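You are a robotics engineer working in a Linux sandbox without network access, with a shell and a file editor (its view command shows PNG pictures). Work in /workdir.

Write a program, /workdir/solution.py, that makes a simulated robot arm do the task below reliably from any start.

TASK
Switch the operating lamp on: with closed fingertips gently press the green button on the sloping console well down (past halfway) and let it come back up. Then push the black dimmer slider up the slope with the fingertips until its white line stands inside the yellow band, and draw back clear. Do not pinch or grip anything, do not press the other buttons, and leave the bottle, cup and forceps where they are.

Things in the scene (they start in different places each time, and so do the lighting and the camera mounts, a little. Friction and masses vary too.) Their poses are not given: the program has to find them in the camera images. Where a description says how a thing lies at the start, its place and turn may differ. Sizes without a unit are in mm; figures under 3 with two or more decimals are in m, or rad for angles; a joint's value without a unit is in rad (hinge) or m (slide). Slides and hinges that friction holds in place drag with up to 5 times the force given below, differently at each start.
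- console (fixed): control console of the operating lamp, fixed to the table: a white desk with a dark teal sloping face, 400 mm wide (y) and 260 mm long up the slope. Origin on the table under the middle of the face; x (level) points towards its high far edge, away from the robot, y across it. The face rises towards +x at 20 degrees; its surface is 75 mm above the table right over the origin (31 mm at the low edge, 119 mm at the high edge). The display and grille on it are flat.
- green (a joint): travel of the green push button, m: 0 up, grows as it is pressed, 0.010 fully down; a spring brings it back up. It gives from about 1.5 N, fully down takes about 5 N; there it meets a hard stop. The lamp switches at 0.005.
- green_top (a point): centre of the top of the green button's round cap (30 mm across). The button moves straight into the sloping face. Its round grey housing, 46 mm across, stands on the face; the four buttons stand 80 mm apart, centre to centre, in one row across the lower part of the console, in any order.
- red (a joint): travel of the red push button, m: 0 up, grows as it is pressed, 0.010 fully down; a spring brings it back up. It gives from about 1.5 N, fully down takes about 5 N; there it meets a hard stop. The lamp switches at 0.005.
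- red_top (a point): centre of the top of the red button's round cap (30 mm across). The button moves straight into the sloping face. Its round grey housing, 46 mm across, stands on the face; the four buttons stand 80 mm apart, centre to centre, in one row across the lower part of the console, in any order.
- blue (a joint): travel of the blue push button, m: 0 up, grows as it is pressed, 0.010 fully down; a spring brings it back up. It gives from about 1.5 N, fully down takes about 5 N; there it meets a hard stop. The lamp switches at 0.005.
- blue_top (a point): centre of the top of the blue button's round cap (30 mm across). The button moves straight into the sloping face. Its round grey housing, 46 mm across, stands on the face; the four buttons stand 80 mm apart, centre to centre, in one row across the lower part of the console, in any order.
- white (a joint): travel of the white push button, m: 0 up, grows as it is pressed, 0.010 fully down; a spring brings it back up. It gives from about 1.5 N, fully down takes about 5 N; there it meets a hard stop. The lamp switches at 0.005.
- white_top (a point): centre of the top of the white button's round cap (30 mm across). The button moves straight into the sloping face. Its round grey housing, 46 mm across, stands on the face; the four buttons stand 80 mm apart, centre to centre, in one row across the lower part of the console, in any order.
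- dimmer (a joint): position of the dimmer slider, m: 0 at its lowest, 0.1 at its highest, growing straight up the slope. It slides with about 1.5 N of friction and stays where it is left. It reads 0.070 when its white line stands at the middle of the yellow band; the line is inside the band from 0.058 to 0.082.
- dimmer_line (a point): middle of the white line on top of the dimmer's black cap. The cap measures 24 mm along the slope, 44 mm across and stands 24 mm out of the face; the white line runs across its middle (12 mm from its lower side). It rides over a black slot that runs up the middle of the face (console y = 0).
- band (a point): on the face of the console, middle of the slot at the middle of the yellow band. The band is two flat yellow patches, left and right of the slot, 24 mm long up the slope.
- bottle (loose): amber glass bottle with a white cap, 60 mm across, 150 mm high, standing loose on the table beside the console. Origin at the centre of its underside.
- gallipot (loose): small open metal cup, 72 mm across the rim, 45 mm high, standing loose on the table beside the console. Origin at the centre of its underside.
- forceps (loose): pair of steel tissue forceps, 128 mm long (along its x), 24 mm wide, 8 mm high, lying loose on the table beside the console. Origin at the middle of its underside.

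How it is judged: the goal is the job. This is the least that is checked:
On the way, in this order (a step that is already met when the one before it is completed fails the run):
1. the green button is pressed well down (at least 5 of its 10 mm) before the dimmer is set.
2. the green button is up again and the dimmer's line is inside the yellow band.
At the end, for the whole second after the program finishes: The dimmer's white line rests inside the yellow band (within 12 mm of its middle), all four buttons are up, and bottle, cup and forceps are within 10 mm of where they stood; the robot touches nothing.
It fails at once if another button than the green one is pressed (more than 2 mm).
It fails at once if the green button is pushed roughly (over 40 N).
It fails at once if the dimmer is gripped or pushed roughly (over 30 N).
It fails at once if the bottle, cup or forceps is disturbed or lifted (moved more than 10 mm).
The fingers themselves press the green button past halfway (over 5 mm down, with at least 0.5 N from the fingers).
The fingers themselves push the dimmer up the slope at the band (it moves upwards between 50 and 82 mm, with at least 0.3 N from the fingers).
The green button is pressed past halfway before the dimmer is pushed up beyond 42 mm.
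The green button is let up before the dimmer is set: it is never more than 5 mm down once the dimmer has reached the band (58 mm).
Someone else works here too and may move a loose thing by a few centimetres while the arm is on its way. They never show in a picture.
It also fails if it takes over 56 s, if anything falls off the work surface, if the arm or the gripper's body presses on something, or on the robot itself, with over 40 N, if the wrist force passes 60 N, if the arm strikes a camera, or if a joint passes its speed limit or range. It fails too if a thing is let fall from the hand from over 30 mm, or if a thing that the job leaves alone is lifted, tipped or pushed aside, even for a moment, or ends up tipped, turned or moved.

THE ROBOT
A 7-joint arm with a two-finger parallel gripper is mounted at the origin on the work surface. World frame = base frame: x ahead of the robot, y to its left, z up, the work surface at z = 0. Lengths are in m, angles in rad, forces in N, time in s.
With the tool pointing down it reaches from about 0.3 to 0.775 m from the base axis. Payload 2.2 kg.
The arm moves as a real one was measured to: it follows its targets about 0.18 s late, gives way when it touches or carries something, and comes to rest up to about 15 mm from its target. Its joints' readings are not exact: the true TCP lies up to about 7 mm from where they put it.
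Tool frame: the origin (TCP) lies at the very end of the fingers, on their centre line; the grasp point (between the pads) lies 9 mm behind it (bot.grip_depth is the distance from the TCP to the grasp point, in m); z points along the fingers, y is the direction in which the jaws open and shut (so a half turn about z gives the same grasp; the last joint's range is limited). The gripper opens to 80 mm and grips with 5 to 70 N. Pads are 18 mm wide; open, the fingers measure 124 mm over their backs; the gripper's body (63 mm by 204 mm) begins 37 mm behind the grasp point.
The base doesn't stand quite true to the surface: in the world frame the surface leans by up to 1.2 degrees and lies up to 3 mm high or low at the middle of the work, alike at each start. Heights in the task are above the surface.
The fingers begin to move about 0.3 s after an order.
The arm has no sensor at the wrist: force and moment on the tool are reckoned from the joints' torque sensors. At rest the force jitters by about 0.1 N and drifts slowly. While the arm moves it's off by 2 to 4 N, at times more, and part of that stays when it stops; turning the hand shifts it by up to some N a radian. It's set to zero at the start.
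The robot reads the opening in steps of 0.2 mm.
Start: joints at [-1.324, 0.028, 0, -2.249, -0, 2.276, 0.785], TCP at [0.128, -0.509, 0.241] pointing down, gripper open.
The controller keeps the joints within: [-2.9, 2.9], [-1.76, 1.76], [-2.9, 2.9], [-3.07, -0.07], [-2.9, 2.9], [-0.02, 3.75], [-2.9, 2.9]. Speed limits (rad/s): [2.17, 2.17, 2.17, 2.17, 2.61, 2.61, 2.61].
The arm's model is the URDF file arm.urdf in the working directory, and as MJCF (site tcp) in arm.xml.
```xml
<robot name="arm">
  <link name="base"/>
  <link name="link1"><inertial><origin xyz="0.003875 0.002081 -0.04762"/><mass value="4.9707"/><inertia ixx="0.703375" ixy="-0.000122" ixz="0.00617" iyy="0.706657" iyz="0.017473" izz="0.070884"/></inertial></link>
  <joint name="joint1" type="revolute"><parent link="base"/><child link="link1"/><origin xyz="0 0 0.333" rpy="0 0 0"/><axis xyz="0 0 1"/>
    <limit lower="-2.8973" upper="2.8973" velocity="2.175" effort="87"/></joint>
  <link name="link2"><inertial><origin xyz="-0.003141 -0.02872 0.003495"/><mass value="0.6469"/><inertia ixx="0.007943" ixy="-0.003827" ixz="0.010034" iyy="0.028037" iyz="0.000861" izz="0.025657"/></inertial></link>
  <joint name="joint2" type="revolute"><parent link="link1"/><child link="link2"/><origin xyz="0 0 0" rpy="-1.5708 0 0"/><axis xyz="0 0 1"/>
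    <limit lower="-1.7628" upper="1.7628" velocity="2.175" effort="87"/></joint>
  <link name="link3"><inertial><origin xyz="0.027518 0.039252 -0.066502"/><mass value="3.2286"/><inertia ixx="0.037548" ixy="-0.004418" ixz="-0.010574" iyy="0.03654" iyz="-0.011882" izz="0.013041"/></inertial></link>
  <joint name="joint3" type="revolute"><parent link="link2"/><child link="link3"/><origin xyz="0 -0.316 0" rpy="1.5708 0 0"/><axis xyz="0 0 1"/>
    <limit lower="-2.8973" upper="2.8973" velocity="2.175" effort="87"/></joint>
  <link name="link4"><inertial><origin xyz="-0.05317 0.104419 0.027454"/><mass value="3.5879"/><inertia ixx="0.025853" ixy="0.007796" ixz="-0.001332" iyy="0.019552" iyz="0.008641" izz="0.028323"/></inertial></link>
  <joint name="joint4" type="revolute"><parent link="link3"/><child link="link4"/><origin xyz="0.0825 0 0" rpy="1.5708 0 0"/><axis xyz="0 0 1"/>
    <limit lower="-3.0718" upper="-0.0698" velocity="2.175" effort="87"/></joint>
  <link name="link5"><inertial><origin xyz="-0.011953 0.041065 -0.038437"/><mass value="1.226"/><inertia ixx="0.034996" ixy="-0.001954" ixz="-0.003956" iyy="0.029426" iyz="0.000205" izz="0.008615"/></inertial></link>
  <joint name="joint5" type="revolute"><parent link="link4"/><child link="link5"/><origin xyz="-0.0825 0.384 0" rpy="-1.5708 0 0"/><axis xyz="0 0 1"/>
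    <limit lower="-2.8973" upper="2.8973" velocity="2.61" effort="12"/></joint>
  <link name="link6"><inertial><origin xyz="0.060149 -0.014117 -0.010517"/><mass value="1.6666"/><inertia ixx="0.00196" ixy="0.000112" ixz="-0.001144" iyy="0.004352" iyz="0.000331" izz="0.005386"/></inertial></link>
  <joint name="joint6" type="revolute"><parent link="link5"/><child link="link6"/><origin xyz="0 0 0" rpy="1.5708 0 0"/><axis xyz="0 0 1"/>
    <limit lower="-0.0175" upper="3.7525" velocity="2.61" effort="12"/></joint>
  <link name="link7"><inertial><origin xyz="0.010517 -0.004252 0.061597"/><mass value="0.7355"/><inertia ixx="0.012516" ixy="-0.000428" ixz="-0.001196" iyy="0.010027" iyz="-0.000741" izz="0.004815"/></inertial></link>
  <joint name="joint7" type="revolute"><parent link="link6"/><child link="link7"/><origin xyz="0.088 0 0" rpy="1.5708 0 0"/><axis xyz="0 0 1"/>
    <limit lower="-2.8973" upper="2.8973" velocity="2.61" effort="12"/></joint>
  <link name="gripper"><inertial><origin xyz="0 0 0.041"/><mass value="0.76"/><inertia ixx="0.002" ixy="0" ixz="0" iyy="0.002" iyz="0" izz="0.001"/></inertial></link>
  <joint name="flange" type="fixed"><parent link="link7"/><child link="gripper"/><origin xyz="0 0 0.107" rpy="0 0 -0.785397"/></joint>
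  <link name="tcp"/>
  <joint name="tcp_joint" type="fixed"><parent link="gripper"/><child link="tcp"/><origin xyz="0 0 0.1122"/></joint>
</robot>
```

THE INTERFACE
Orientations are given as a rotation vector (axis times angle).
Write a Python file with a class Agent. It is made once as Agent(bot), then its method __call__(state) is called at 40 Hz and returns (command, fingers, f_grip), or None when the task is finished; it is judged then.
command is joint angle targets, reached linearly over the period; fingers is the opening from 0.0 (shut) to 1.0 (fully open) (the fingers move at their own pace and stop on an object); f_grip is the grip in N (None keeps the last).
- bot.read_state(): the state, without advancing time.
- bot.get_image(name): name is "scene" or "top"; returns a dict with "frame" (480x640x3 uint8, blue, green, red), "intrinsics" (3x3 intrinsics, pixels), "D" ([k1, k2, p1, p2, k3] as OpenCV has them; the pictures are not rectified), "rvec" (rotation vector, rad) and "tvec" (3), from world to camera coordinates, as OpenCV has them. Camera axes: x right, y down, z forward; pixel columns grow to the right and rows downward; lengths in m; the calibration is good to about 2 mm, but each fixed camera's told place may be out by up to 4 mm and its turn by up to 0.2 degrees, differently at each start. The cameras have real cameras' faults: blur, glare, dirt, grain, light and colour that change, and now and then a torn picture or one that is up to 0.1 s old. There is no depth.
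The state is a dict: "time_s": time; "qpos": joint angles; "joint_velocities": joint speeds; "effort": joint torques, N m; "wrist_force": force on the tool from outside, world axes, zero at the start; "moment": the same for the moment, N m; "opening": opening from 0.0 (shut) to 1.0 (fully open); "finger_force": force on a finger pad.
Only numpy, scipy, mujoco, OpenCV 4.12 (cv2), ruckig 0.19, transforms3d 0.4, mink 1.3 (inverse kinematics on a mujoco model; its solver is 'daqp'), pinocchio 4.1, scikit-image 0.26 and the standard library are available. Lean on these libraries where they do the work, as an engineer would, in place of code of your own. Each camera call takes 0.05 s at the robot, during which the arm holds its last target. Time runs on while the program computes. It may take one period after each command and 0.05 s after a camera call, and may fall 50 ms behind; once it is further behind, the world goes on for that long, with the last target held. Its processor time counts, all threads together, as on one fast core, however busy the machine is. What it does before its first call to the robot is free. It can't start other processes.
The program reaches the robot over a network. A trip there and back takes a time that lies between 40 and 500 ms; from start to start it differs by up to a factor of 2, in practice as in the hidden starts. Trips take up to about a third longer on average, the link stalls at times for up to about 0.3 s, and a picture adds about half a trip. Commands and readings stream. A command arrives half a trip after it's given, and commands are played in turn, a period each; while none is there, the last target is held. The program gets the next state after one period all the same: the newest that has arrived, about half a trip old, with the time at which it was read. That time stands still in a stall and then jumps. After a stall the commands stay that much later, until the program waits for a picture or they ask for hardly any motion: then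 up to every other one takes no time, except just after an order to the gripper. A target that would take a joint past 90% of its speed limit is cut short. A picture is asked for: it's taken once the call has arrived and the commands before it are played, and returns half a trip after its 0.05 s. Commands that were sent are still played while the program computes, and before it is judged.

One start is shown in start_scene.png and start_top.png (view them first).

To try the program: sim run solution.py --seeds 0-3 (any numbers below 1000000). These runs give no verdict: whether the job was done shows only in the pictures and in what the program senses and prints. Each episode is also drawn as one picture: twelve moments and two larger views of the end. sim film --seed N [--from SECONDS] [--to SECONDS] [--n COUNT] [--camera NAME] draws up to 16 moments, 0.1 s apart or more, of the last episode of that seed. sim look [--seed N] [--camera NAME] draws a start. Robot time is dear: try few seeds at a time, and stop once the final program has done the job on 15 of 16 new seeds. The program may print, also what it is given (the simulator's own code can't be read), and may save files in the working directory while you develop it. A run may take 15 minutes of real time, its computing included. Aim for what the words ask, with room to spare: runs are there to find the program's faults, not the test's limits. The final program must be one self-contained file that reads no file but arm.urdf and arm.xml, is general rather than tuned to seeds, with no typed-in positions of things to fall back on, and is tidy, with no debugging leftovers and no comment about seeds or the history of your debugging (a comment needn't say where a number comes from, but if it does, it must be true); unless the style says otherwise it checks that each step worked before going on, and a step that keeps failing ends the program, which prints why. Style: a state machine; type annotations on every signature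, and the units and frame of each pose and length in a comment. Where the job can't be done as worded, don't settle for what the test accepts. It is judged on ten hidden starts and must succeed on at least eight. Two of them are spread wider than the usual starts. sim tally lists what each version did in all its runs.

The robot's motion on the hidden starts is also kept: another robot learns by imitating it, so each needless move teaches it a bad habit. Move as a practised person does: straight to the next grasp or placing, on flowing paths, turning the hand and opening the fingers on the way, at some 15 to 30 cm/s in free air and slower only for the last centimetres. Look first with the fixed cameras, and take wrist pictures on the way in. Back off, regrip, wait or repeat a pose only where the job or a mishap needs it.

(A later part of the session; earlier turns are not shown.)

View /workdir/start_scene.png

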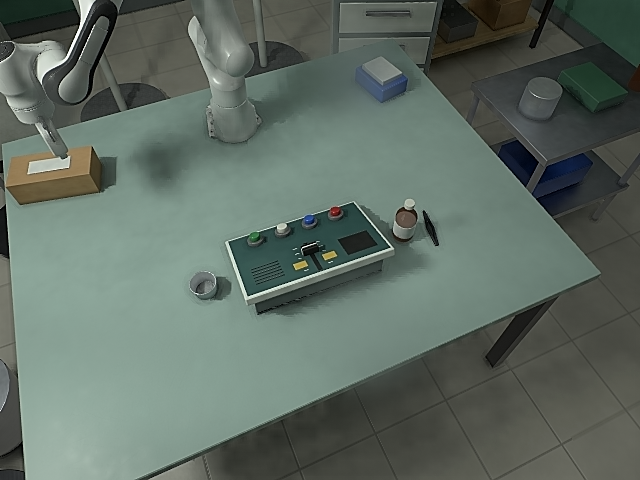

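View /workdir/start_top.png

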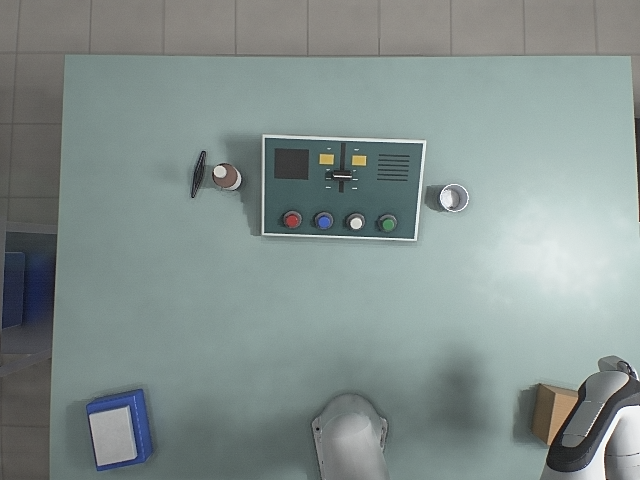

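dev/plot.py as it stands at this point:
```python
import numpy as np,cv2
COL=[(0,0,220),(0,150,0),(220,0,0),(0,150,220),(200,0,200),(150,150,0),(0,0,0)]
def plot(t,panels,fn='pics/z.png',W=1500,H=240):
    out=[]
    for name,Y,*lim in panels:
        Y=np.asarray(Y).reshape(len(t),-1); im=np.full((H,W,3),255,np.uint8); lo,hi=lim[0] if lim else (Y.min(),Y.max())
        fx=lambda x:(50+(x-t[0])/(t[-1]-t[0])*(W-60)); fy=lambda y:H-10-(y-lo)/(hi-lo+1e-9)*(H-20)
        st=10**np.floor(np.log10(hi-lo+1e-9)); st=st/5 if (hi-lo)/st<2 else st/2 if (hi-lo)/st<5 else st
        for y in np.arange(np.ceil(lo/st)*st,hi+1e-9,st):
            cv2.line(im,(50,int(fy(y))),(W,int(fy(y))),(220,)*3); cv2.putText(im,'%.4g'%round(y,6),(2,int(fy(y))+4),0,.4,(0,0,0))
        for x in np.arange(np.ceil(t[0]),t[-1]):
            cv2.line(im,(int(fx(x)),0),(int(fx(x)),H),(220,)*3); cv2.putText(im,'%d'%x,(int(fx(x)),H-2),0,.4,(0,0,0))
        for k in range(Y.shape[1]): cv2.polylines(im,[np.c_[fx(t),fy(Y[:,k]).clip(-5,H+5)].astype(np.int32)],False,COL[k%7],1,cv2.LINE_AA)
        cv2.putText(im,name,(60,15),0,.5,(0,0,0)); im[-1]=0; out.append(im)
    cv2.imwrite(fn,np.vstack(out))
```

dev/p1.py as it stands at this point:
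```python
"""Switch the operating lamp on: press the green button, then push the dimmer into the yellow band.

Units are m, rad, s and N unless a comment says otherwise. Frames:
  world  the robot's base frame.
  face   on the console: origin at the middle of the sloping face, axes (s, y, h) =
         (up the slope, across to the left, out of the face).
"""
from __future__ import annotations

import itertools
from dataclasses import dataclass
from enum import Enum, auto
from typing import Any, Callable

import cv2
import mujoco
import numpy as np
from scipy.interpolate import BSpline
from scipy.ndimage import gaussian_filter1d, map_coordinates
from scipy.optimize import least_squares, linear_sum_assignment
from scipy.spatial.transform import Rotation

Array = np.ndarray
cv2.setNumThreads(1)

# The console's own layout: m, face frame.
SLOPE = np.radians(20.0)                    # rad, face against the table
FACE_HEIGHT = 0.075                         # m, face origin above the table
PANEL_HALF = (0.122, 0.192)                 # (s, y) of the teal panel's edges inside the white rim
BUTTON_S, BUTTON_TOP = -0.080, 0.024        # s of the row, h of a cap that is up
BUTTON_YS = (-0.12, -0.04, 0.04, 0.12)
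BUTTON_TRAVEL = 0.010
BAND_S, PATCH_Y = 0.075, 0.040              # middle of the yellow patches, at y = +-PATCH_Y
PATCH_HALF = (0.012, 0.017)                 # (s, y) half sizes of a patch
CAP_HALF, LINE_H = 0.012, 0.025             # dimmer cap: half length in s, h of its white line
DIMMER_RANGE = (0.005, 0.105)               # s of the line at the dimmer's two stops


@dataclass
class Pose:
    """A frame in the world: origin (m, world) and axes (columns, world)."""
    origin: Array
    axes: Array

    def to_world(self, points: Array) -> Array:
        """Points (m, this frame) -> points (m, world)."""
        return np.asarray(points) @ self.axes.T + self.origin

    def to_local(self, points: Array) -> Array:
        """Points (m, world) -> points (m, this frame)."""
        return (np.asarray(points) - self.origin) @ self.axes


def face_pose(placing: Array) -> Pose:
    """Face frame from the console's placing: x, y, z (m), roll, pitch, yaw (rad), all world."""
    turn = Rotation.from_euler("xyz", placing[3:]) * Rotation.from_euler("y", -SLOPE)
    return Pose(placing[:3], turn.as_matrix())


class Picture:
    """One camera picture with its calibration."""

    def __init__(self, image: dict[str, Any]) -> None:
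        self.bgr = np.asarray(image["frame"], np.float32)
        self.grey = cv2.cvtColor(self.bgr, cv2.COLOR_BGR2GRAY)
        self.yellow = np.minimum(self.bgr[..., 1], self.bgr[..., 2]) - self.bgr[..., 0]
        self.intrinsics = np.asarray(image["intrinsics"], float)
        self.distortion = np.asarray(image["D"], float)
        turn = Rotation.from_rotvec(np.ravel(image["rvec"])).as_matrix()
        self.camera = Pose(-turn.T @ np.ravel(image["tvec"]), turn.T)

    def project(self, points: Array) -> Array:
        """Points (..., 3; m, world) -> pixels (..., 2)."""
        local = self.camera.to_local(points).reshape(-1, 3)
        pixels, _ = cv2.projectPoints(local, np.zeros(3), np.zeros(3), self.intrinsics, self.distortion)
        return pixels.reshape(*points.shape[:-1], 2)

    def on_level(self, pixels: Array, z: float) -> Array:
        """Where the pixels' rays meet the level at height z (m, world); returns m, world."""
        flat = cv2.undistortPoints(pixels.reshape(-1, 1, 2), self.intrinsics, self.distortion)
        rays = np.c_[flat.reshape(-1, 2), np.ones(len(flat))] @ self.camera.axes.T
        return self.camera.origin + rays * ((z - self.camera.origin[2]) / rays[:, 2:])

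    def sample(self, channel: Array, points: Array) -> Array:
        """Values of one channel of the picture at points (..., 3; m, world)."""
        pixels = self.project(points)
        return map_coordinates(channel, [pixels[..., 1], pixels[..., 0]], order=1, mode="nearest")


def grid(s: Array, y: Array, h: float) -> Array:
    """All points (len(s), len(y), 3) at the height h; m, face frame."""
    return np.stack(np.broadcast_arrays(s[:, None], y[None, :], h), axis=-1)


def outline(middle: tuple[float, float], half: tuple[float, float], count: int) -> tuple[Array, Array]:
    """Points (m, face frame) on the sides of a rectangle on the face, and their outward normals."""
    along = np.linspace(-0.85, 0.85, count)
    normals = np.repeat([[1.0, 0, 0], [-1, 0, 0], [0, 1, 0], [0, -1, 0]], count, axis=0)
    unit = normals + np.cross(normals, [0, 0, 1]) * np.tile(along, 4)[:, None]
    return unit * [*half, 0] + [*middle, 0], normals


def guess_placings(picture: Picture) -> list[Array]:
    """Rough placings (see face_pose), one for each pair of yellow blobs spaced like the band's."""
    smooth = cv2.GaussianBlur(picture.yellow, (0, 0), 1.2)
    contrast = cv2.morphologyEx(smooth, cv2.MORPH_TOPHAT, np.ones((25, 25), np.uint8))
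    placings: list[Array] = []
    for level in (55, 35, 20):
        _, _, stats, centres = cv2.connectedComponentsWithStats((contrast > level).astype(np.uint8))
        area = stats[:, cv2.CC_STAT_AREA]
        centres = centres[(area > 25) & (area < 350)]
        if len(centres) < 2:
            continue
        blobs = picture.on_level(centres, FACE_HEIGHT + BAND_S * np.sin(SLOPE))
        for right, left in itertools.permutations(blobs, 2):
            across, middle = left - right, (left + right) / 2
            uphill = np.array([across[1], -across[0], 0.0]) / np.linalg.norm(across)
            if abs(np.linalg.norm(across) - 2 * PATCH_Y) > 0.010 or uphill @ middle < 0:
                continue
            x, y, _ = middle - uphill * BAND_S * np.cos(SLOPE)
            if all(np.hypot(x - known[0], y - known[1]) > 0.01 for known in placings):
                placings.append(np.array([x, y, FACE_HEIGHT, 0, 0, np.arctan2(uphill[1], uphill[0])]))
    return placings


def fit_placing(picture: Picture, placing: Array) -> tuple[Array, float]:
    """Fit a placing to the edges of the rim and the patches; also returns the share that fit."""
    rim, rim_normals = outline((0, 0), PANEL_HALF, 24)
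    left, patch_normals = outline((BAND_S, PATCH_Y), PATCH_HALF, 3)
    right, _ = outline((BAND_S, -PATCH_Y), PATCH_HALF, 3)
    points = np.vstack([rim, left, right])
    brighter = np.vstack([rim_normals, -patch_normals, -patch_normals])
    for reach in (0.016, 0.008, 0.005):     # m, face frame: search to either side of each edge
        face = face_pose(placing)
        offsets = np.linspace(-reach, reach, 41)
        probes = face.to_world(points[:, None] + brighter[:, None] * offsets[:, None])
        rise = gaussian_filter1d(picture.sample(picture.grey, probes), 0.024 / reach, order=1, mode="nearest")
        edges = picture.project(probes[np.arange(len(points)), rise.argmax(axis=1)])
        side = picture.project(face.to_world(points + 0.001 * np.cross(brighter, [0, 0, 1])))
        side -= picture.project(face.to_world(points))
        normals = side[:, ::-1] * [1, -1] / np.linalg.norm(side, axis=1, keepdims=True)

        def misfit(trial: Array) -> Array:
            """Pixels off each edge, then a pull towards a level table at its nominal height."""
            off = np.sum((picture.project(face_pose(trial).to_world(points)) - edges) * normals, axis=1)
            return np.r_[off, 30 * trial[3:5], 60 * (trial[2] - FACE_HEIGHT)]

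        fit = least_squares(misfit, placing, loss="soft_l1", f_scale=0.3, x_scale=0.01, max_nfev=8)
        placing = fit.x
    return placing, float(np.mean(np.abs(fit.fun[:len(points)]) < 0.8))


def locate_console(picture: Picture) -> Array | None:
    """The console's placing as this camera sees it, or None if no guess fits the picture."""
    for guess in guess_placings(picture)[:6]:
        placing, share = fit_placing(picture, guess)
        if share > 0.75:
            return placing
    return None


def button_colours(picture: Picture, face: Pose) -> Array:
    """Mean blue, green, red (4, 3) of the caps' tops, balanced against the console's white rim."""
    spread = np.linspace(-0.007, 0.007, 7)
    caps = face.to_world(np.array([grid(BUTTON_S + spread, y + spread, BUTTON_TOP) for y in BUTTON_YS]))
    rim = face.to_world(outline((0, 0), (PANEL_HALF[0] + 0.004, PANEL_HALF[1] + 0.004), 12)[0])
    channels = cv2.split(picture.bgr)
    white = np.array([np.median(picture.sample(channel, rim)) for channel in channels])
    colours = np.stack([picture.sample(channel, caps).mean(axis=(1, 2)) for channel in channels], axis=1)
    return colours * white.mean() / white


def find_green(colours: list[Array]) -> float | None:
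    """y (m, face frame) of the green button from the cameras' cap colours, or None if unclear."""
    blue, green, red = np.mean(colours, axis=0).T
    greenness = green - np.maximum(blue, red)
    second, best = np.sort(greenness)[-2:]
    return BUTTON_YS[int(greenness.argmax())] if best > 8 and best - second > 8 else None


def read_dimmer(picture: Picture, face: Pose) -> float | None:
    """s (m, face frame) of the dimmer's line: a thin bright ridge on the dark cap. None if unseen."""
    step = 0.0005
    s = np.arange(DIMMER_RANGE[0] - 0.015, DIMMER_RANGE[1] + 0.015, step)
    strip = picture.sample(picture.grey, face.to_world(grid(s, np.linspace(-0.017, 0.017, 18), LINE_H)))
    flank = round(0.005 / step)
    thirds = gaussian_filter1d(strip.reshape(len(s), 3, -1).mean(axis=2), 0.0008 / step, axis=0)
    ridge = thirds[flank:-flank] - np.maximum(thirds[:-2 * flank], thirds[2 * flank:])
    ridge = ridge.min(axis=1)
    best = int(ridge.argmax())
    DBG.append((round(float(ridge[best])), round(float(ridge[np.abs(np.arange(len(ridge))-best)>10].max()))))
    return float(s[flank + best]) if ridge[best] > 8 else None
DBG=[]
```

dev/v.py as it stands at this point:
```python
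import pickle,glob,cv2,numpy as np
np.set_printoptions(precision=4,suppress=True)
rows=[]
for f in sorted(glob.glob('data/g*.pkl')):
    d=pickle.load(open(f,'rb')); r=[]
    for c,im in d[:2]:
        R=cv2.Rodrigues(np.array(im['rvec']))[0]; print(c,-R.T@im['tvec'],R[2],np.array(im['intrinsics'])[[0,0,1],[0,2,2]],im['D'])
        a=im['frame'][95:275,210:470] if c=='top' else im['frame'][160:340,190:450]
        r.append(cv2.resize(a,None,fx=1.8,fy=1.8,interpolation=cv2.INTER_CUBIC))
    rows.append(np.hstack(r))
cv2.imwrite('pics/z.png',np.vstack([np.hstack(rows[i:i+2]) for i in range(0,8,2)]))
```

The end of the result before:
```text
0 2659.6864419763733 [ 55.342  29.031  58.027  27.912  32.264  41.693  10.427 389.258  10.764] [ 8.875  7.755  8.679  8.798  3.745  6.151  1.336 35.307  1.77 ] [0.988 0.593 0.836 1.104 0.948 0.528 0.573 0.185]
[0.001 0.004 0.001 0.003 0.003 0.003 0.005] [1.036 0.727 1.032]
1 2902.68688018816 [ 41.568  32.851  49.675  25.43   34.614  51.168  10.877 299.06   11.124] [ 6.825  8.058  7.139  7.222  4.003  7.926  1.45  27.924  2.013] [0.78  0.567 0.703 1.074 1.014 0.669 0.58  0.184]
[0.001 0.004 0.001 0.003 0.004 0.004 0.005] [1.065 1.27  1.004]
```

```bash
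cd /workdir; python - <<'E'
s=open('dev/p1.py').read()
s=s.replace('''    DBG.append((round(float(ridge[best])), round(float(ridge[np.abs(np.arange(len(ridge))-best)>10].max()))))
''','').replace('DBG=[]\n','')
s=s.replace('''import itertools
from dataclasses import dataclass
from enum import Enum, auto
from typing import Any, Callable

import cv2
import mujoco
import numpy as np
from scipy.interpolate import BSpline
from scipy.ndimage import gaussian_filter1d, map_coordinates
from scipy.optimize import least_squares, linear_sum_assignment
from scipy.spatial.transform import Rotation

Array = np.ndarray
''','''import itertools
from collections import Counter, deque
from dataclasses import dataclass
from enum import Enum, auto
from typing import Any, Generator

import cv2
import mink
import mujoco
import numpy as np
from scipy.interpolate import BPoly
from scipy.ndimage import gaussian_filter1d, map_coordinates
from scipy.optimize import least_squares
from scipy.spatial.transform import Rotation, Slerp

Array = np.ndarray
''')
s=s.replace('''

@dataclass
class Pose:''','''
# The arm: a spring on each joint, a spring on the flange, and dry friction in the joints.
PERIOD = 0.025                              # s between commands
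LAG_TICKS = 13                              # periods from a command to the reading that shows it
JOINT_STIFFNESS = np.array([55.0, 29, 58, 28, 32, 42, 10])          # N m / rad
FLANGE_STIFFNESS = np.array([390.0, 390, 390, 11, 11, 11])          # N / m, then N m / rad
JOINT_FRICTION = np.array([1.0, 0.6, 0.85, 1.1, 0.95, 0.55, 0.57])  # N m
TRIM_GAIN, TRIM_LIMIT = 2.0, 0.015          # 1 / s and m: feedback across the path

# The motion.
CRUISE, ACCELERATION = 0.28, 0.6            # m / s and m / s^2 in free air
PRESS_SPEED, PUSH_SPEED = 0.035, 0.055      # m / s
LEAN = np.radians(10.0)                     # rad off the face's normal: spares the wrist its singularity
SWING = np.radians(30.0)                    # rad, turn of the hand at an outer button
TIP_HALF = 0.009                            # m, half width of the fingertips along the tool's x
PUSH_H = 0.012                              # m, face frame: h of the TCP while it pushes
RUN_UP = 0.022                              # m along s between fingertip and cap on the way down
CLEAR_H = 0.10                              # m, face frame: h of the TCP when drawn back
BOTTOMED_FORCE = 7.5                        # N, more than the button's spring can give
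BLOCKED_FORCE = 16.0                        # N, more than the slider or the sensor's error can give
AIM_TOLERANCE, BAND_TOLERANCE = 0.006, 0.009    # m along s: nudge on beyond the first, redo beyond the second
GRIP = 20.0                                 # N, keeps the fingers shut
MAX_TRIES = 4


@dataclass
class Pose:''')
s+='''

def curve(*controls: Array) -> Array:
    """Dense points on the Bezier curve of the control points (m, any one frame)."""
    return BPoly(np.array(controls, float)[:, None], [0, 1])(np.linspace(0, 1, 150))


def timed(pieces: list[Array], end_speed: float) -> Array:
    """One point per period along joined curves (m), from rest to end_speed (m / s), easing in bends."""
    path = np.vstack(pieces)
    path = path[np.r_[True, np.linalg.norm(np.diff(path, axis=0), axis=1) > 1e-7]]
    steps = np.linalg.norm(np.diff(path, axis=0), axis=1)
    tangents = np.diff(path, axis=0) / steps[:, None]
    bend = np.linalg.norm(np.diff(tangents, axis=0), axis=1) / steps[1:]
    squared = np.r_[0.0, np.minimum(CRUISE ** 2, ACCELERATION / (bend + 1e-9)), end_speed ** 2]
    gain = 2 * ACCELERATION * np.r_[0.0, np.cumsum(steps)]
    squared = np.minimum(np.minimum.accumulate(squared - gain) + gain,
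                         np.minimum.accumulate((squared + gain)[::-1])[::-1] - gain)
    speed = np.sqrt(np.maximum(squared, 0.0))
    times = np.r_[0.0, np.cumsum(2 * steps / (speed[1:] + speed[:-1]))]
    ticks = np.linspace(0, times[-1], round(times[-1] / PERIOD) + 1)[1:]
    return np.column_stack([np.interp(ticks, times, axis) for axis in path.T])


class Arm:
    """Turns TCP poses into joint targets, making up for the friction and sag of the soft arm."""

    def __init__(self) -> None:
        self.model = mujoco.MjModel.from_xml_path("arm.xml")
        self.sensed = mink.Configuration(self.model)
        self.planned = mink.Configuration(self.model)
        self.tool_task = mink.FrameTask("tcp", "site", position_cost=10.0, orientation_cost=2.0)
        self.elbow_task = mink.PostureTask(self.model, cost=[0, 0, 0.05, 0, 0.01, 0, 0])
        self.elbow_task.set_target(np.zeros(7))
        self.limits = [mink.ConfigurationLimit(self.model, min_distance_from_limits=0.08)]
        self.tcp = np.zeros(3)              # m, world: where the joint readings put the TCP
        self.aim = Pose(np.zeros(3), np.eye(3))     # world: the TCP pose last asked for
        self.trail: deque[Array] = deque(maxlen=3 * LAG_TICKS)  # m, world: the latest aims
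        self.trim = np.zeros(3)             # m, world: added to the aim
        self.slip = np.zeros(7)             # -1 to 1: the way each joint last turned
        self.preload = np.zeros(7)          # rad, added to the targets against friction
        self.command = np.zeros(7)          # rad, joint targets

    def sense(self, joints: Array) -> None:
        """Take in the joint readings (rad); the first ones also start the plan."""
        self.sensed.update(joints)
        tool = self.sensed.get_transform_frame_to_world("tcp", "site")
        self.tcp = tool.translation().copy()
        if not self.trail:
            self.planned.update(joints)
            self.aim = Pose(self.tcp, tool.rotation().as_matrix())
            self.trail.extend([self.tcp] * self.trail.maxlen)
            self.command = joints

    def pending(self) -> Array:
        """Motion (m, world) that has been asked for but cannot show in the readings yet."""
        return self.trail[-1] - self.trail[-1 - LAG_TICKS]

    def off_path(self) -> Array:
        """From the TCP to the nearest point of its recent path, across that path (m, world)."""
        trail = np.array(self.trail)
        index = int(np.linalg.norm(trail - self.tcp, axis=1).argmin())
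        along = trail[min(index + 1, len(trail) - 1)] - trail[max(index - 1, 0)]
        if np.linalg.norm(along) < 1e-5:
            return np.zeros(3)
        error = trail[index] - self.tcp
        return error - along * (error @ along) / (along @ along)

    def move(self, aim: Pose) -> None:
        """Set the joint targets for the next TCP pose (world)."""
        self.aim = aim
        self.trail.append(aim.origin)
        self.trim = np.clip(self.trim + TRIM_GAIN * PERIOD * self.off_path(), -TRIM_LIMIT, TRIM_LIMIT)
        self.tool_task.set_target(mink.SE3.from_rotation_and_translation(
            mink.SO3.from_matrix(aim.axes), aim.origin + self.trim))
        before = self.planned.q
        for _ in range(2):
            velocity = mink.solve_ik(self.planned, [self.tool_task, self.elbow_task], PERIOD, "daqp",
                                     damping=1e-3, limits=self.limits)
            self.planned.integrate_inplace(velocity, PERIOD)
        self.slip = np.clip(self.slip + (self.planned.q - before) / 0.008, -1, 1)
        jacobian = self.planned.get_frame_jacobian("gripper", "body")
        stiffness = np.diag(JOINT_STIFFNESS) + jacobian.T @ (FLANGE_STIFFNESS[:, None] * jacobian)
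        self.preload += 0.35 * (np.linalg.solve(stiffness, JOINT_FRICTION * self.slip) - self.preload)
        self.command = self.planned.q + self.preload


class Step(Enum):
    """States of the job."""
    LOOK = auto()       # find the console, the green button and the dimmer
    REACH = auto()      # to just above the green button
    PRESS = auto()      # down to the button's stop
    CROSS = auto()      # up, over, and down beside the dimmer's cap
    PUSH = auto()       # slide the cap to the band
    CHECK = auto()      # read the line with the fingers still at the cap
    WITHDRAW = auto()   # draw back clear
    VERIFY = auto()     # read the line once more and choose what is left to do
    DONE = auto()


class Failure(Exception):
    """The job cannot be finished; the message says why."""


Motion = Generator[None, None, bool]        # yields once a period; returns whether it got through
Stage = Generator[None, None, Step]         # yields once a period; returns the next state


class Agent:
    """The state machine. Each state is a generator that yields once a period."""

    def __init__(self, bot: Any) -> None:
        self.bot = bot
        self.arm = Arm()
        self.state: dict[str, Any] = {}
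        self.stale_ticks = 0                            # periods since the last new reading
        self.forces: deque[Array] = deque(maxlen=16)    # N, world: the latest readings
        self.free_force = np.zeros(3)                   # N, world: the reading without contact
        self.faces: dict[str, Pose] = {}                # world: the face frame as each camera sees it
        self.face = Pose(np.zeros(3), np.eye(3))        # world: the face frame the arm works in
        self.green_y = 0.0                              # m, face frame
        self.line_s = 0.0                               # m, face frame: the line as last read
        self.reach_error = 0.0                          # m along s: line as read less line as expected
        self.heading = 1.0                              # +1 pushes up the slope, -1 down
        self.pressed = False
        self.mishap = ""
        self.machine = self.run()

    def __call__(self, state: dict[str, Any]) -> tuple[Array, float, float] | None:
        fresh = state["time_s"] != self.state.get("time_s")
        self.stale_ticks = 0 if fresh else self.stale_ticks + 1
        self.state = state
        if fresh:
            self.arm.sense(np.array(state["qpos"], float))
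            self.forces.append(np.array(state["wrist_force"], float))
        try:
            next(self.machine)
        except StopIteration:
            return None
        except Failure as failure:
            print(f"Stopped: {failure}")
            return None
        return self.arm.command, 0.0, GRIP

    def run(self) -> Generator[None, None, None]:
        """Go from state to state until the job is done or a state has come round too often."""
        stages = {Step.LOOK: self.look, Step.REACH: self.reach, Step.PRESS: self.press,
                  Step.CROSS: self.cross, Step.PUSH: self.push, Step.CHECK: self.check,
                  Step.WITHDRAW: self.withdraw, Step.VERIFY: self.verify}
        visits: Counter[Step] = Counter()
        step = Step.LOOK
        while step is not Step.DONE:
            visits[step] += 1
            if step in (Step.LOOK, Step.REACH, Step.CROSS) and visits[step] > MAX_TRIES:
                raise Failure(f"{step.name} was tried {MAX_TRIES} times; {self.mishap}")
            step = yield from stages[step]()
        print(f"Done: green pressed, the line stands {1000 * (self.line_s - BAND_S):+.1f} mm from the band's middle.")

    def setback(self, why: str, step: Step) -> Step:
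        """Report what went wrong and pass on the state that deals with it."""
        self.mishap = why
        print(f"Setback: {why}")
        return step

    def tip(self) -> Array:
        """The TCP as measured (m, face frame)."""
        return self.face.to_local(self.arm.tcp)

    def aim(self) -> Array:
        """The TCP as last asked for (m, face frame)."""
        return self.face.to_local(self.arm.aim.origin)

    def load(self) -> Array:
        """Contact force on the fingers (N, face frame), a little smoothed."""
        return (np.mean(list(self.forces)[-3:], axis=0) - self.free_force) @ self.face.axes

    def tare(self) -> None:
        """Take the recent force readings as free of contact."""
        self.free_force = np.median(self.forces, axis=0)

    def hand_axes(self, swing: float) -> Array:
        """Tool axes (world) with the fingers pointing into the face, turned by swing (rad) about h."""
        turn = Rotation.from_euler("zy", [swing, LEAN]).as_matrix()
        return self.face.axes @ turn @ np.diag([1.0, -1.0, -1.0])

    def tip_to_line(self) -> float:
        """From the TCP to the line along s (m) while the fingers bear on the cap."""
        overhang = (BUTTON_TOP - PUSH_H) * np.tan(LEAN) if self.heading > 0 else 0.0
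        return self.heading * (CAP_HALF + TIP_HALF + overhang) + self.reach_error

    def advance(self, shift: Array) -> None:
        """Move the aim by shift (m, face frame), unless the link has stalled."""
        if self.stale_ticks < 2:
            self.arm.move(Pose(self.arm.aim.origin + self.face.axes @ shift, self.arm.aim.axes))

    def travel(self, pieces: list[Array], axes: Array, end_speed: float, guarded: bool = True) -> Motion:
        """Follow curves (m, face frame), turning to the tool axes (world) on the way."""
        points = self.face.to_world(timed(pieces, end_speed))
        share = np.clip(np.linspace(-0.15, 1.15, len(points)), 0, 1)
        turns = Slerp([0, 1], Rotation.from_matrix([self.arm.aim.axes, axes]))(share ** 2 * (3 - 2 * share))
        loaded = True                       # a move may begin in contact
        for point, turn in zip(points, turns.as_matrix()):
            force = np.linalg.norm(self.load())
            loaded = loaded and force > BOTTOMED_FORCE / 2
            if guarded and not loaded and force > BLOCKED_FORCE:
                return False
            self.arm.move(Pose(point, turn))
            yield
        return True

    def settle(self) -> Generator[None, None, None]:
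        """Hold the aim until the arm has caught up with it."""
        for _ in range(LAG_TICKS):
            self.arm.move(self.arm.aim)
            yield

    def read_line(self, cameras: tuple[str, ...]) -> bool:
        """Update the line's place from the first of the cameras that shows it."""
        for name in cameras:
            if name in self.faces:
                line_s = read_dimmer(Picture(self.bot.get_image(name)), self.faces[name])
                if line_s is not None:
                    self.line_s = line_s
                    return True
        return False

    def look(self) -> Stage:
        """Find the console in both fixed cameras, then the green button and the line on it."""
        pictures = {name: Picture(self.bot.get_image(name)) for name in ("top", "scene")}
        found = {name: locate_console(picture) for name, picture in pictures.items()}
        placings = {name: placing for name, placing in found.items() if placing is not None}
        yield
        if not placings or (len(placings) < len(pictures) and not self.mishap):
            return self.setback("the console does not show clearly", Step.LOOK)
        self.face = face_pose(np.mean(list(placings.values()), axis=0))
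        self.faces = {name: face_pose(placing) for name, placing in placings.items()}
        green_y = find_green([button_colours(pictures[name], face) for name, face in self.faces.items()])
        lines = [read_dimmer(pictures[name], face) for name, face in self.faces.items()]
        lines = [line_s for line_s in lines if line_s is not None]
        if green_y is None or not lines:
            return self.setback("the green button or the dimmer's line does not show clearly", Step.LOOK)
        self.green_y, self.line_s = green_y, min(lines)
        return Step.REACH

    def reach(self) -> Stage:
        """Sweep to the green button, closing the fingers on the way."""
        # At an outer button the wide hand would overhang the console's side, where things stand.
        swing = SWING * np.sign(self.green_y) if abs(self.green_y) == max(BUTTON_YS) else 0.0
        s, y = BUTTON_S - TIP_HALF / 2, self.green_y    # the leaning tip touches with its upper edge
        start = self.aim()
        high, low, near = (np.array([s, y, h]) for h in (min(start[2], 0.15), 0.055, BUTTON_TOP + 0.012))
        if not (yield from self.travel([curve(start, high, low), curve(low, near)],
                                       self.hand_axes(swing), PRESS_SPEED)):
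            return self.setback("the hand met something on its way to the button", Step.WITHDRAW)
        if self.state["opening"] > 0.05:
            return self.setback("the fingers did not shut", Step.WITHDRAW)
        return Step.PRESS

    def press(self) -> Stage:
        """Press along the button's axis until it stands still under more force than its spring gives."""
        bottom = BUTTON_TOP - BUTTON_TRAVEL + TIP_HALF * np.sin(LEAN)   # m, face frame: h of the TCP
        heights: deque[float] = deque(maxlen=5)
        self.tare()
        while True:
            heights.append(self.tip()[2])
            force = self.load()[2]
            if force > BLOCKED_FORCE or (force > BOTTOMED_FORCE and heights[0] - heights[-1] < 0.001):
                break
            if self.aim()[2] < bottom - 0.05:
                return self.setback("the button's stop was not felt", Step.WITHDRAW)
            self.advance(np.array([0.0, 0.0, -PRESS_SPEED * PERIOD]))
            yield
        miss = self.tip() - [BUTTON_S - TIP_HALF / 2, self.green_y, bottom]
        if abs(miss[2]) > 0.013 or np.linalg.norm(miss[:2]) > 0.008:
            return self.setback(f"the press ended {np.round(1000 * miss)} mm off the button's stop", Step.WITHDRAW)
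        self.face = Pose(self.face.to_world([0.0, 0.0, miss[2]]), self.face.axes)   # height as felt
        self.pressed = True
        return Step.CROSS

    def cross(self) -> Stage:
        """Let the button up and arc over to the side of the cap that faces away from the band."""
        self.heading = 1.0 if self.line_s < BAND_S else -1.0
        start = self.aim()
        s = self.line_s - self.tip_to_line() - self.heading * RUN_UP
        free = np.array([*start[:2], max(start[2], BUTTON_TOP + 0.008)])
        apex = np.array([*start[:2], max(start[2], BUTTON_TOP + 0.04)])
        over, beside, low = (np.array([s, 0.0, h]) for h in (BUTTON_TOP + 0.04, BUTTON_TOP + 0.006, PUSH_H))
        behind = low + [self.heading * RUN_UP / 2, 0.0, 0.0]
        pieces = [curve(start, free), curve(free, apex, over, beside), curve(beside, low, behind)]
        if not (yield from self.travel(pieces, self.hand_axes(0.0), PUSH_SPEED)):
            return self.setback("the hand met something on its way to the dimmer", Step.WITHDRAW)
        self.tare()
        return Step.PUSH

    def push(self) -> Stage:
        """Push along the slot until the measured TCP puts the line at the band's middle."""
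        goal = BAND_S - self.tip_to_line()              # m, face frame: s of the TCP
        while (left := self.heading * (goal - self.tip()[0])) > 0.0015:
            if np.linalg.norm(self.load()) > BLOCKED_FORCE or self.heading * (self.aim()[0] - goal) > 0.04:
                return self.setback("the fingers are blocked at the dimmer", Step.WITHDRAW)
            unasked = left - self.heading * self.arm.pending() @ self.face.axes[:, 0]
            speed = np.clip(4.0 * unasked, 0.0, PUSH_SPEED)
            self.advance(np.array([self.heading * speed * PERIOD, 0.0, 0.0]))
            yield
        return Step.CHECK if self.heading > 0 else Step.WITHDRAW    # from above, the hand hides the line

    def check(self) -> Stage:
        """Read the line past the fingers, and push on if it is still short of the middle."""
        before = self.line_s
        seen = self.read_line(("scene", "scene"))
        yield
        if not seen:
            return Step.WITHDRAW
        if self.line_s < before + 0.001:
            return self.setback("the dimmer did not move with the fingers", Step.WITHDRAW)
        self.reach_error += self.line_s - self.tip()[0] - self.tip_to_line()
        return Step.PUSH if self.line_s < BAND_S - AIM_TOLERANCE else Step.WITHDRAW

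    def withdraw(self) -> Stage:
        """Ease off whatever the fingers touch and rise clear of the console."""
        start, tip = self.aim(), self.tip()
        back = np.array([tip[0] - self.heading * 0.015 * self.pressed, *start[1:]])
        clear = np.array([tip[0] - self.heading * 0.04, start[1], max(CLEAR_H, start[2] + 0.02)])
        yield from self.travel([curve(start, back, back + [0, 0, 0.02], clear)], self.arm.aim.axes, 0.0, False)
        yield from self.settle()
        return Step.VERIFY

    def verify(self) -> Stage:
        """With the hand clear, see what is left to do."""
        if self.tip()[2] < CLEAR_H / 2:
            raise Failure("the hand did not come clear of the console")
        if not self.pressed:
            return Step.REACH
        if not self.read_line(("scene", "top") * MAX_TRIES):
            raise Failure("the dimmer's line cannot be seen")
        yield
        if abs(self.line_s - BAND_S) > BAND_TOLERANCE:
            return self.setback(f"the line is {1000 * (self.line_s - BAND_S):+.0f} mm off the band's middle", Step.CROSS)
        return Step.DONE
'''
open('solution.py','w').write(s)
E
cat > dev/bench.py <<'E'
"""Offline bench: fitted arm model, toy button and slider, recorded pictures."""
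import sys,pickle,glob,time,numpy as np,mujoco
sys.path.insert(0,'.'); import solution as S
from plot import plot
np.set_printoptions(precision=1,suppress=True,linewidth=170)
RD=S.read_dimmer
def run(k,fs=1.,fr=3.,D=.185,err=(0,0,0),stall=None,show=False,place=None,gy=None):
    ims=dict(pickle.load(open(sorted(glob.glob('data/g*.pkl'))[k],'rb'))); S.read_dimmer=RD
    LC=S.locate_console; FG=S.find_green
    pl=np.mean([LC(S.Picture(im)) for im in ims.values()],0); p=S.Picture(ims['top']); f=S.face_pose(LC(p)); line=[RD(p,f)]; g=gy or FG([S.button_colours(p,f)])
    if place is not None: pl=np.array(place,float)
    S.locate_console=lambda p:pl; S.find_green=lambda c:g; S.read_dimmer=lambda p,f:line[0]
    face=S.face_pose(pl); face.origin=face.to_world(np.array(err))
    m=mujoco.MjModel.from_xml_path('arm.xml'); d=mujoco.MjData(m); m.opt.timestep=1/400; m.opt.gravity[:]=0; m.opt.integrator=3; m.dof_solimp[:,:2]=[.99,.999]; m.dof_solref[:,0]=.009
    m.dof_damping[:]=[8.9,7.8,8.7,8.8,3.7,6.2,1.3]; m.dof_frictionloss[:]=S.JOINT_FRICTION*fs; d.qpos[:]=[-1.324,.028,0,-2.249,0,2.276,.785]
    cmds=[d.qpos.copy()]*(round(D/.025)+1); F=np.zeros(3); J=np.zeros((6,7)); Jt=np.zeros((3,7)); L=[]; btn=[0]; rng=np.random.default_rng(k)
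    def tick(c,n=10):
        cmds.append(c); a,b=cmds.pop(0),cmds[0]
        for i in range(10):
            mujoco.mj_step1(m,d); mujoco.mj_jacBody(m,d,J[:3],J[3:],8); mujoco.mj_jacSite(m,d,Jt,None,0); e=a+(b-a)*i/10-d.qpos
            p=face.to_local(d.site_xpos[0]); F[:]=0
            if np.hypot(p[0]+.0845,p[1]-g)<.02 and p[2]<.0256:
                x=.0256-p[2]; F[2]=min(x*2e4,1.5+350*x)+max(0,x-.01)*3e4; btn[0]=max(btn[0],x)
            if abs(p[1])<.03 and p[2]<.024:
                if 0<line[0]-p[0]<.0231: line[0]=max(line[0],p[0]+.0231-fr/2e4); F[0]=-(p[0]+.0231-line[0])*2e4
                if 0<p[0]-line[0]<.021: line[0]=min(line[0],p[0]-.021+fr/2e4); F[0]=(line[0]-p[0]+.021)*2e4
            d.qfrc_applied[:]=S.JOINT_STIFFNESS*e+J.T@(S.FLANGE_STIFFNESS*(J@e)-np.repeat([35,1.8],3)*(J@d.qvel))+d.qfrc_bias+Jt.T@(face.axes@F); mujoco.mj_step2(m,d)
        L.append(np.r_[p*1e3,A.aim()*1e3,F,A.arm.trim@face.axes*1e3,d.qpos,c,np.linalg.norm(Jt@d.qvel),line[0]*1e3])
    class Bot:
        def get_image(s,n):
            if L:
                for _ in range(8): tick(cmds[-1])
            return ims[n]
    A=S.Agent(Bot()); cpu=[]
    while d.time<56:
        if not(stall and stall<d.time<stall+.3): st=dict(time_s=d.time,qpos=d.qpos.copy(),wrist_force=face.axes@F+rng.normal(0,.6,3),opening=0.)
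        t0=time.process_time(); r=A(st); cpu.append(time.process_time()-t0)
        if r is None: break
        tick(r[0].copy())
    S.locate_console=LC; S.find_green=FG
    L=np.array(L); t=np.arange(len(L))*.025; i=L[:,8].argmax(); j=np.nonzero(L[:,6]<0)[0]
    print(k,'g',g,'T %.1f'%d.time,'btn %.1f F %.1f'%(btn[0]*1e3,L[i,8]),'miss',L[i,:2]-[-84.5,g*1e3],'push y,h',L[j,1:3].min(0),L[j,1:3].max(0),'line %.1f'%(line[0]*1e3),'qd %.2f'%(abs(np.diff(L[:,19:26],axis=0)).max()*40),'q5,6,7',np.ptp(L[100:,16]).round(2),L[:,17].max().round(2),L[:,18].min().round(2),L[:,18].max().round(2),'cpu %.4f'%np.median(cpu))
    if show: plot(t,[('pos',L[:,:6],(-130,130)),('F',L[:,6:9]),('trim',L[:,9:12]),('q',L[:,12:19]),('cmd vel',np.gradient(L[:,19:26],axis=0)*40),('v',L[:,26])])
if __name__=='__main__':
    for k in range(8): run(k,fs=[1,.7,1.3][k%3],fr=[1.5,7.5][k%2],show=k==6)
    for pl in([.5,-.15,.075,0,0,-.5],[.5,.2,.075,0,0,-.6],[.66,-.22,.075,0,0,.5],[.48,0,.075,0,0,0]):
        for gy in(-.12,.12): run(0,place=pl,gy=gy)
E
OMP_NUM_THREADS=1 python dev/bench.py
```

View /workdir/pics/z.png

```text
Done: green pressed, the line stands +0.1 mm from the band's middle.
0 g -0.12 T 8.7 btn 10.5 F 18.6 miss [ 7.1 -0. ] push y,h [-7.5 10.1] [ 3.3 11.8] line 75.1 qd 0.81 q5,6,7 0.15 3.08 0.78 1.55 cpu 0.0003
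Setback: the press ended [9. 1. 0.] mm off the button's stop
Done: green pressed, the line stands +0.3 mm from the band's middle.
1 g 0.04 T 12.1 btn 10.5 F 20.2 miss [6.5 0.4] push y,h [-0.4  7.7] [ 4.4 12.9] line 75.3 qd 0.82 q5,6,7 0.14 2.98 0.78 1.08 cpu 0.0003
Setback: the press ended [ 8.  1. -0.] mm off the button's stop
Done: green pressed, the line stands +0.9 mm from the band's middle.
2 g -0.04 T 11.6 btn 10.5 F 20.0 miss [6.9 0.1] push y,h [-2.2  8.9] [-0.2 17.4] line 75.9 qd 0.86 q5,6,7 0.1 3.02 0.78 1.04 cpu 0.0003
Setback: the press ended [ 8.  1. -0.] mm off the button's stop
Done: green pressed, the line stands +0.1 mm from the band's middle.
3 g 0.04 T 11.8 btn 10.5 F 18.3 miss [6.8 0.1] push y,h [-0.5  8.1] [ 4.  14.6] line 75.1 qd 0.83 q5,6,7 0.1 2.97 0.78 1.07 cpu 0.0003
Setback: the press ended [ 8. -2. -0.] mm off the button's stop
Done: green pressed, the line stands +0.1 mm from the band's middle.
4 g -0.04 T 11.6 btn 10.5 F 20.7 miss [ 6.5 -2.1] push y,h [-2.7 10.1] [ 1.  12.3] line 75.1 qd 0.96 q5,6,7 0.12 3.13 0.74 0.98 cpu 0.0003
Setback: the press ended [ 7.  5. -0.] mm off the button's stop
Setback: the press ended [ 7.  4. -0.] mm off the button's stop
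Done: green pressed, the line stands -0.2 mm from the band's middle.
5 g -0.04 T 15.2 btn 10.5 F 19.1 miss [6.5 3.5] push y,h [-3.   9.4] [ 1.6 17.6] line 74.8 qd 0.81 q5,6,7 0.16 2.92 0.78 1.51 cpu 0.0003
Setback: the press ended [ 8.  4. -0.] mm off the button's stop
Done: green pressed, the line stands +0.3 mm from the band's middle.
6 g 0.12 T 11.8 btn 10.5 F 19.7 miss [6.7 2.4] push y,h [-0.8  9.9] [ 5.2 13.1] line 75.3 qd 0.85 q5,6,7 0.32 3.03 0.7 0.9 cpu 0.0003
Setback: the press ended [ 8. -0. -0.] mm off the button's stop
Done: green pressed, the line stands -0.3 mm from the band's middle.
7 g -0.12 T 12.0 btn 10.5 F 20.9 miss [ 5.7 -1.6] push y,h [-7.7  5.8] [ 3.8 13. ] line 74.7 qd 0.95 q5,6,7 0.2 3.11 0.78 1.49 cpu 0.0003
Done: green pressed, the line stands -0.5 mm from the band's middle.
0 g -0.12 T 8.3 btn 10.5 F 21.7 miss [ 6.1 -2. ] push y,h [-6.7  9.9] [ 2.9 11.6] line 74.5 qd 0.94 q5,6,7 0.24 3.16 0.78 1.25 cpu 0.0003
Setback: the press ended [ 8.  4. -0.] mm off the button's stop
Setback: the press ended [ 6.  5. -0.] mm off the button's stop
Done: green pressed, the line stands -0.1 mm from the band's middle.
0 g 0.12 T 14.9 btn 10.5 F 19.6 miss [5.1 4. ] push y,h [-0.2 10.5] [ 3.  14.3] line 74.9 qd 0.91 q5,6,7 0.39 3.0 0.78 1.18 cpu 0.0003
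Setback: the press ended [10.  9. -0.] mm off the button's stop
Setback: the press ended [ 0. 10.  0.] mm off the button's stop
Setback: the press ended [ 0.  9. -0.] mm off the button's stop
Setback: the press ended [1. 9. 0.] mm off the button's stop
Stopped: REACH was tried 4 times; the press ended [1. 9. 0.] mm off the button's stop
Traceback (most recent call last):
  File "/workdir/dev/bench.py", line 47, in <module>
    for gy in(-.12,.12): run(0,place=pl,gy=gy)
                         ~~~^^^^^^^^^^^^^^^^^^
  File "/workdir/dev/bench.py", line 42, in run
    print(k,'g',g,'T %.1f'%d.time,'btn %.1f F %.1f'%(btn[0]*1e3,L[i,8]),'miss',L[i,:2]-[-84.5,g*1e3],'push y,h',L[j,1:3].min(0),L[j,1:3].max(0),'line %.1f'%(line[0]*1e3),'qd %.2f'%(abs(np.diff(L[:,19:26],axis=0)).max()*40),'q5,6,7',np.ptp(L[100:,16]).round(2),L[:,17].max().round(2),L[:,18].min().round(2),L[:,18].max().round(2),'cpu %.4f'%np.median(cpu))
                                                                                                                ~~~~~~~~~~~~^^^
ValueError: zero-size array to reduction operation minimum which has no identity
```

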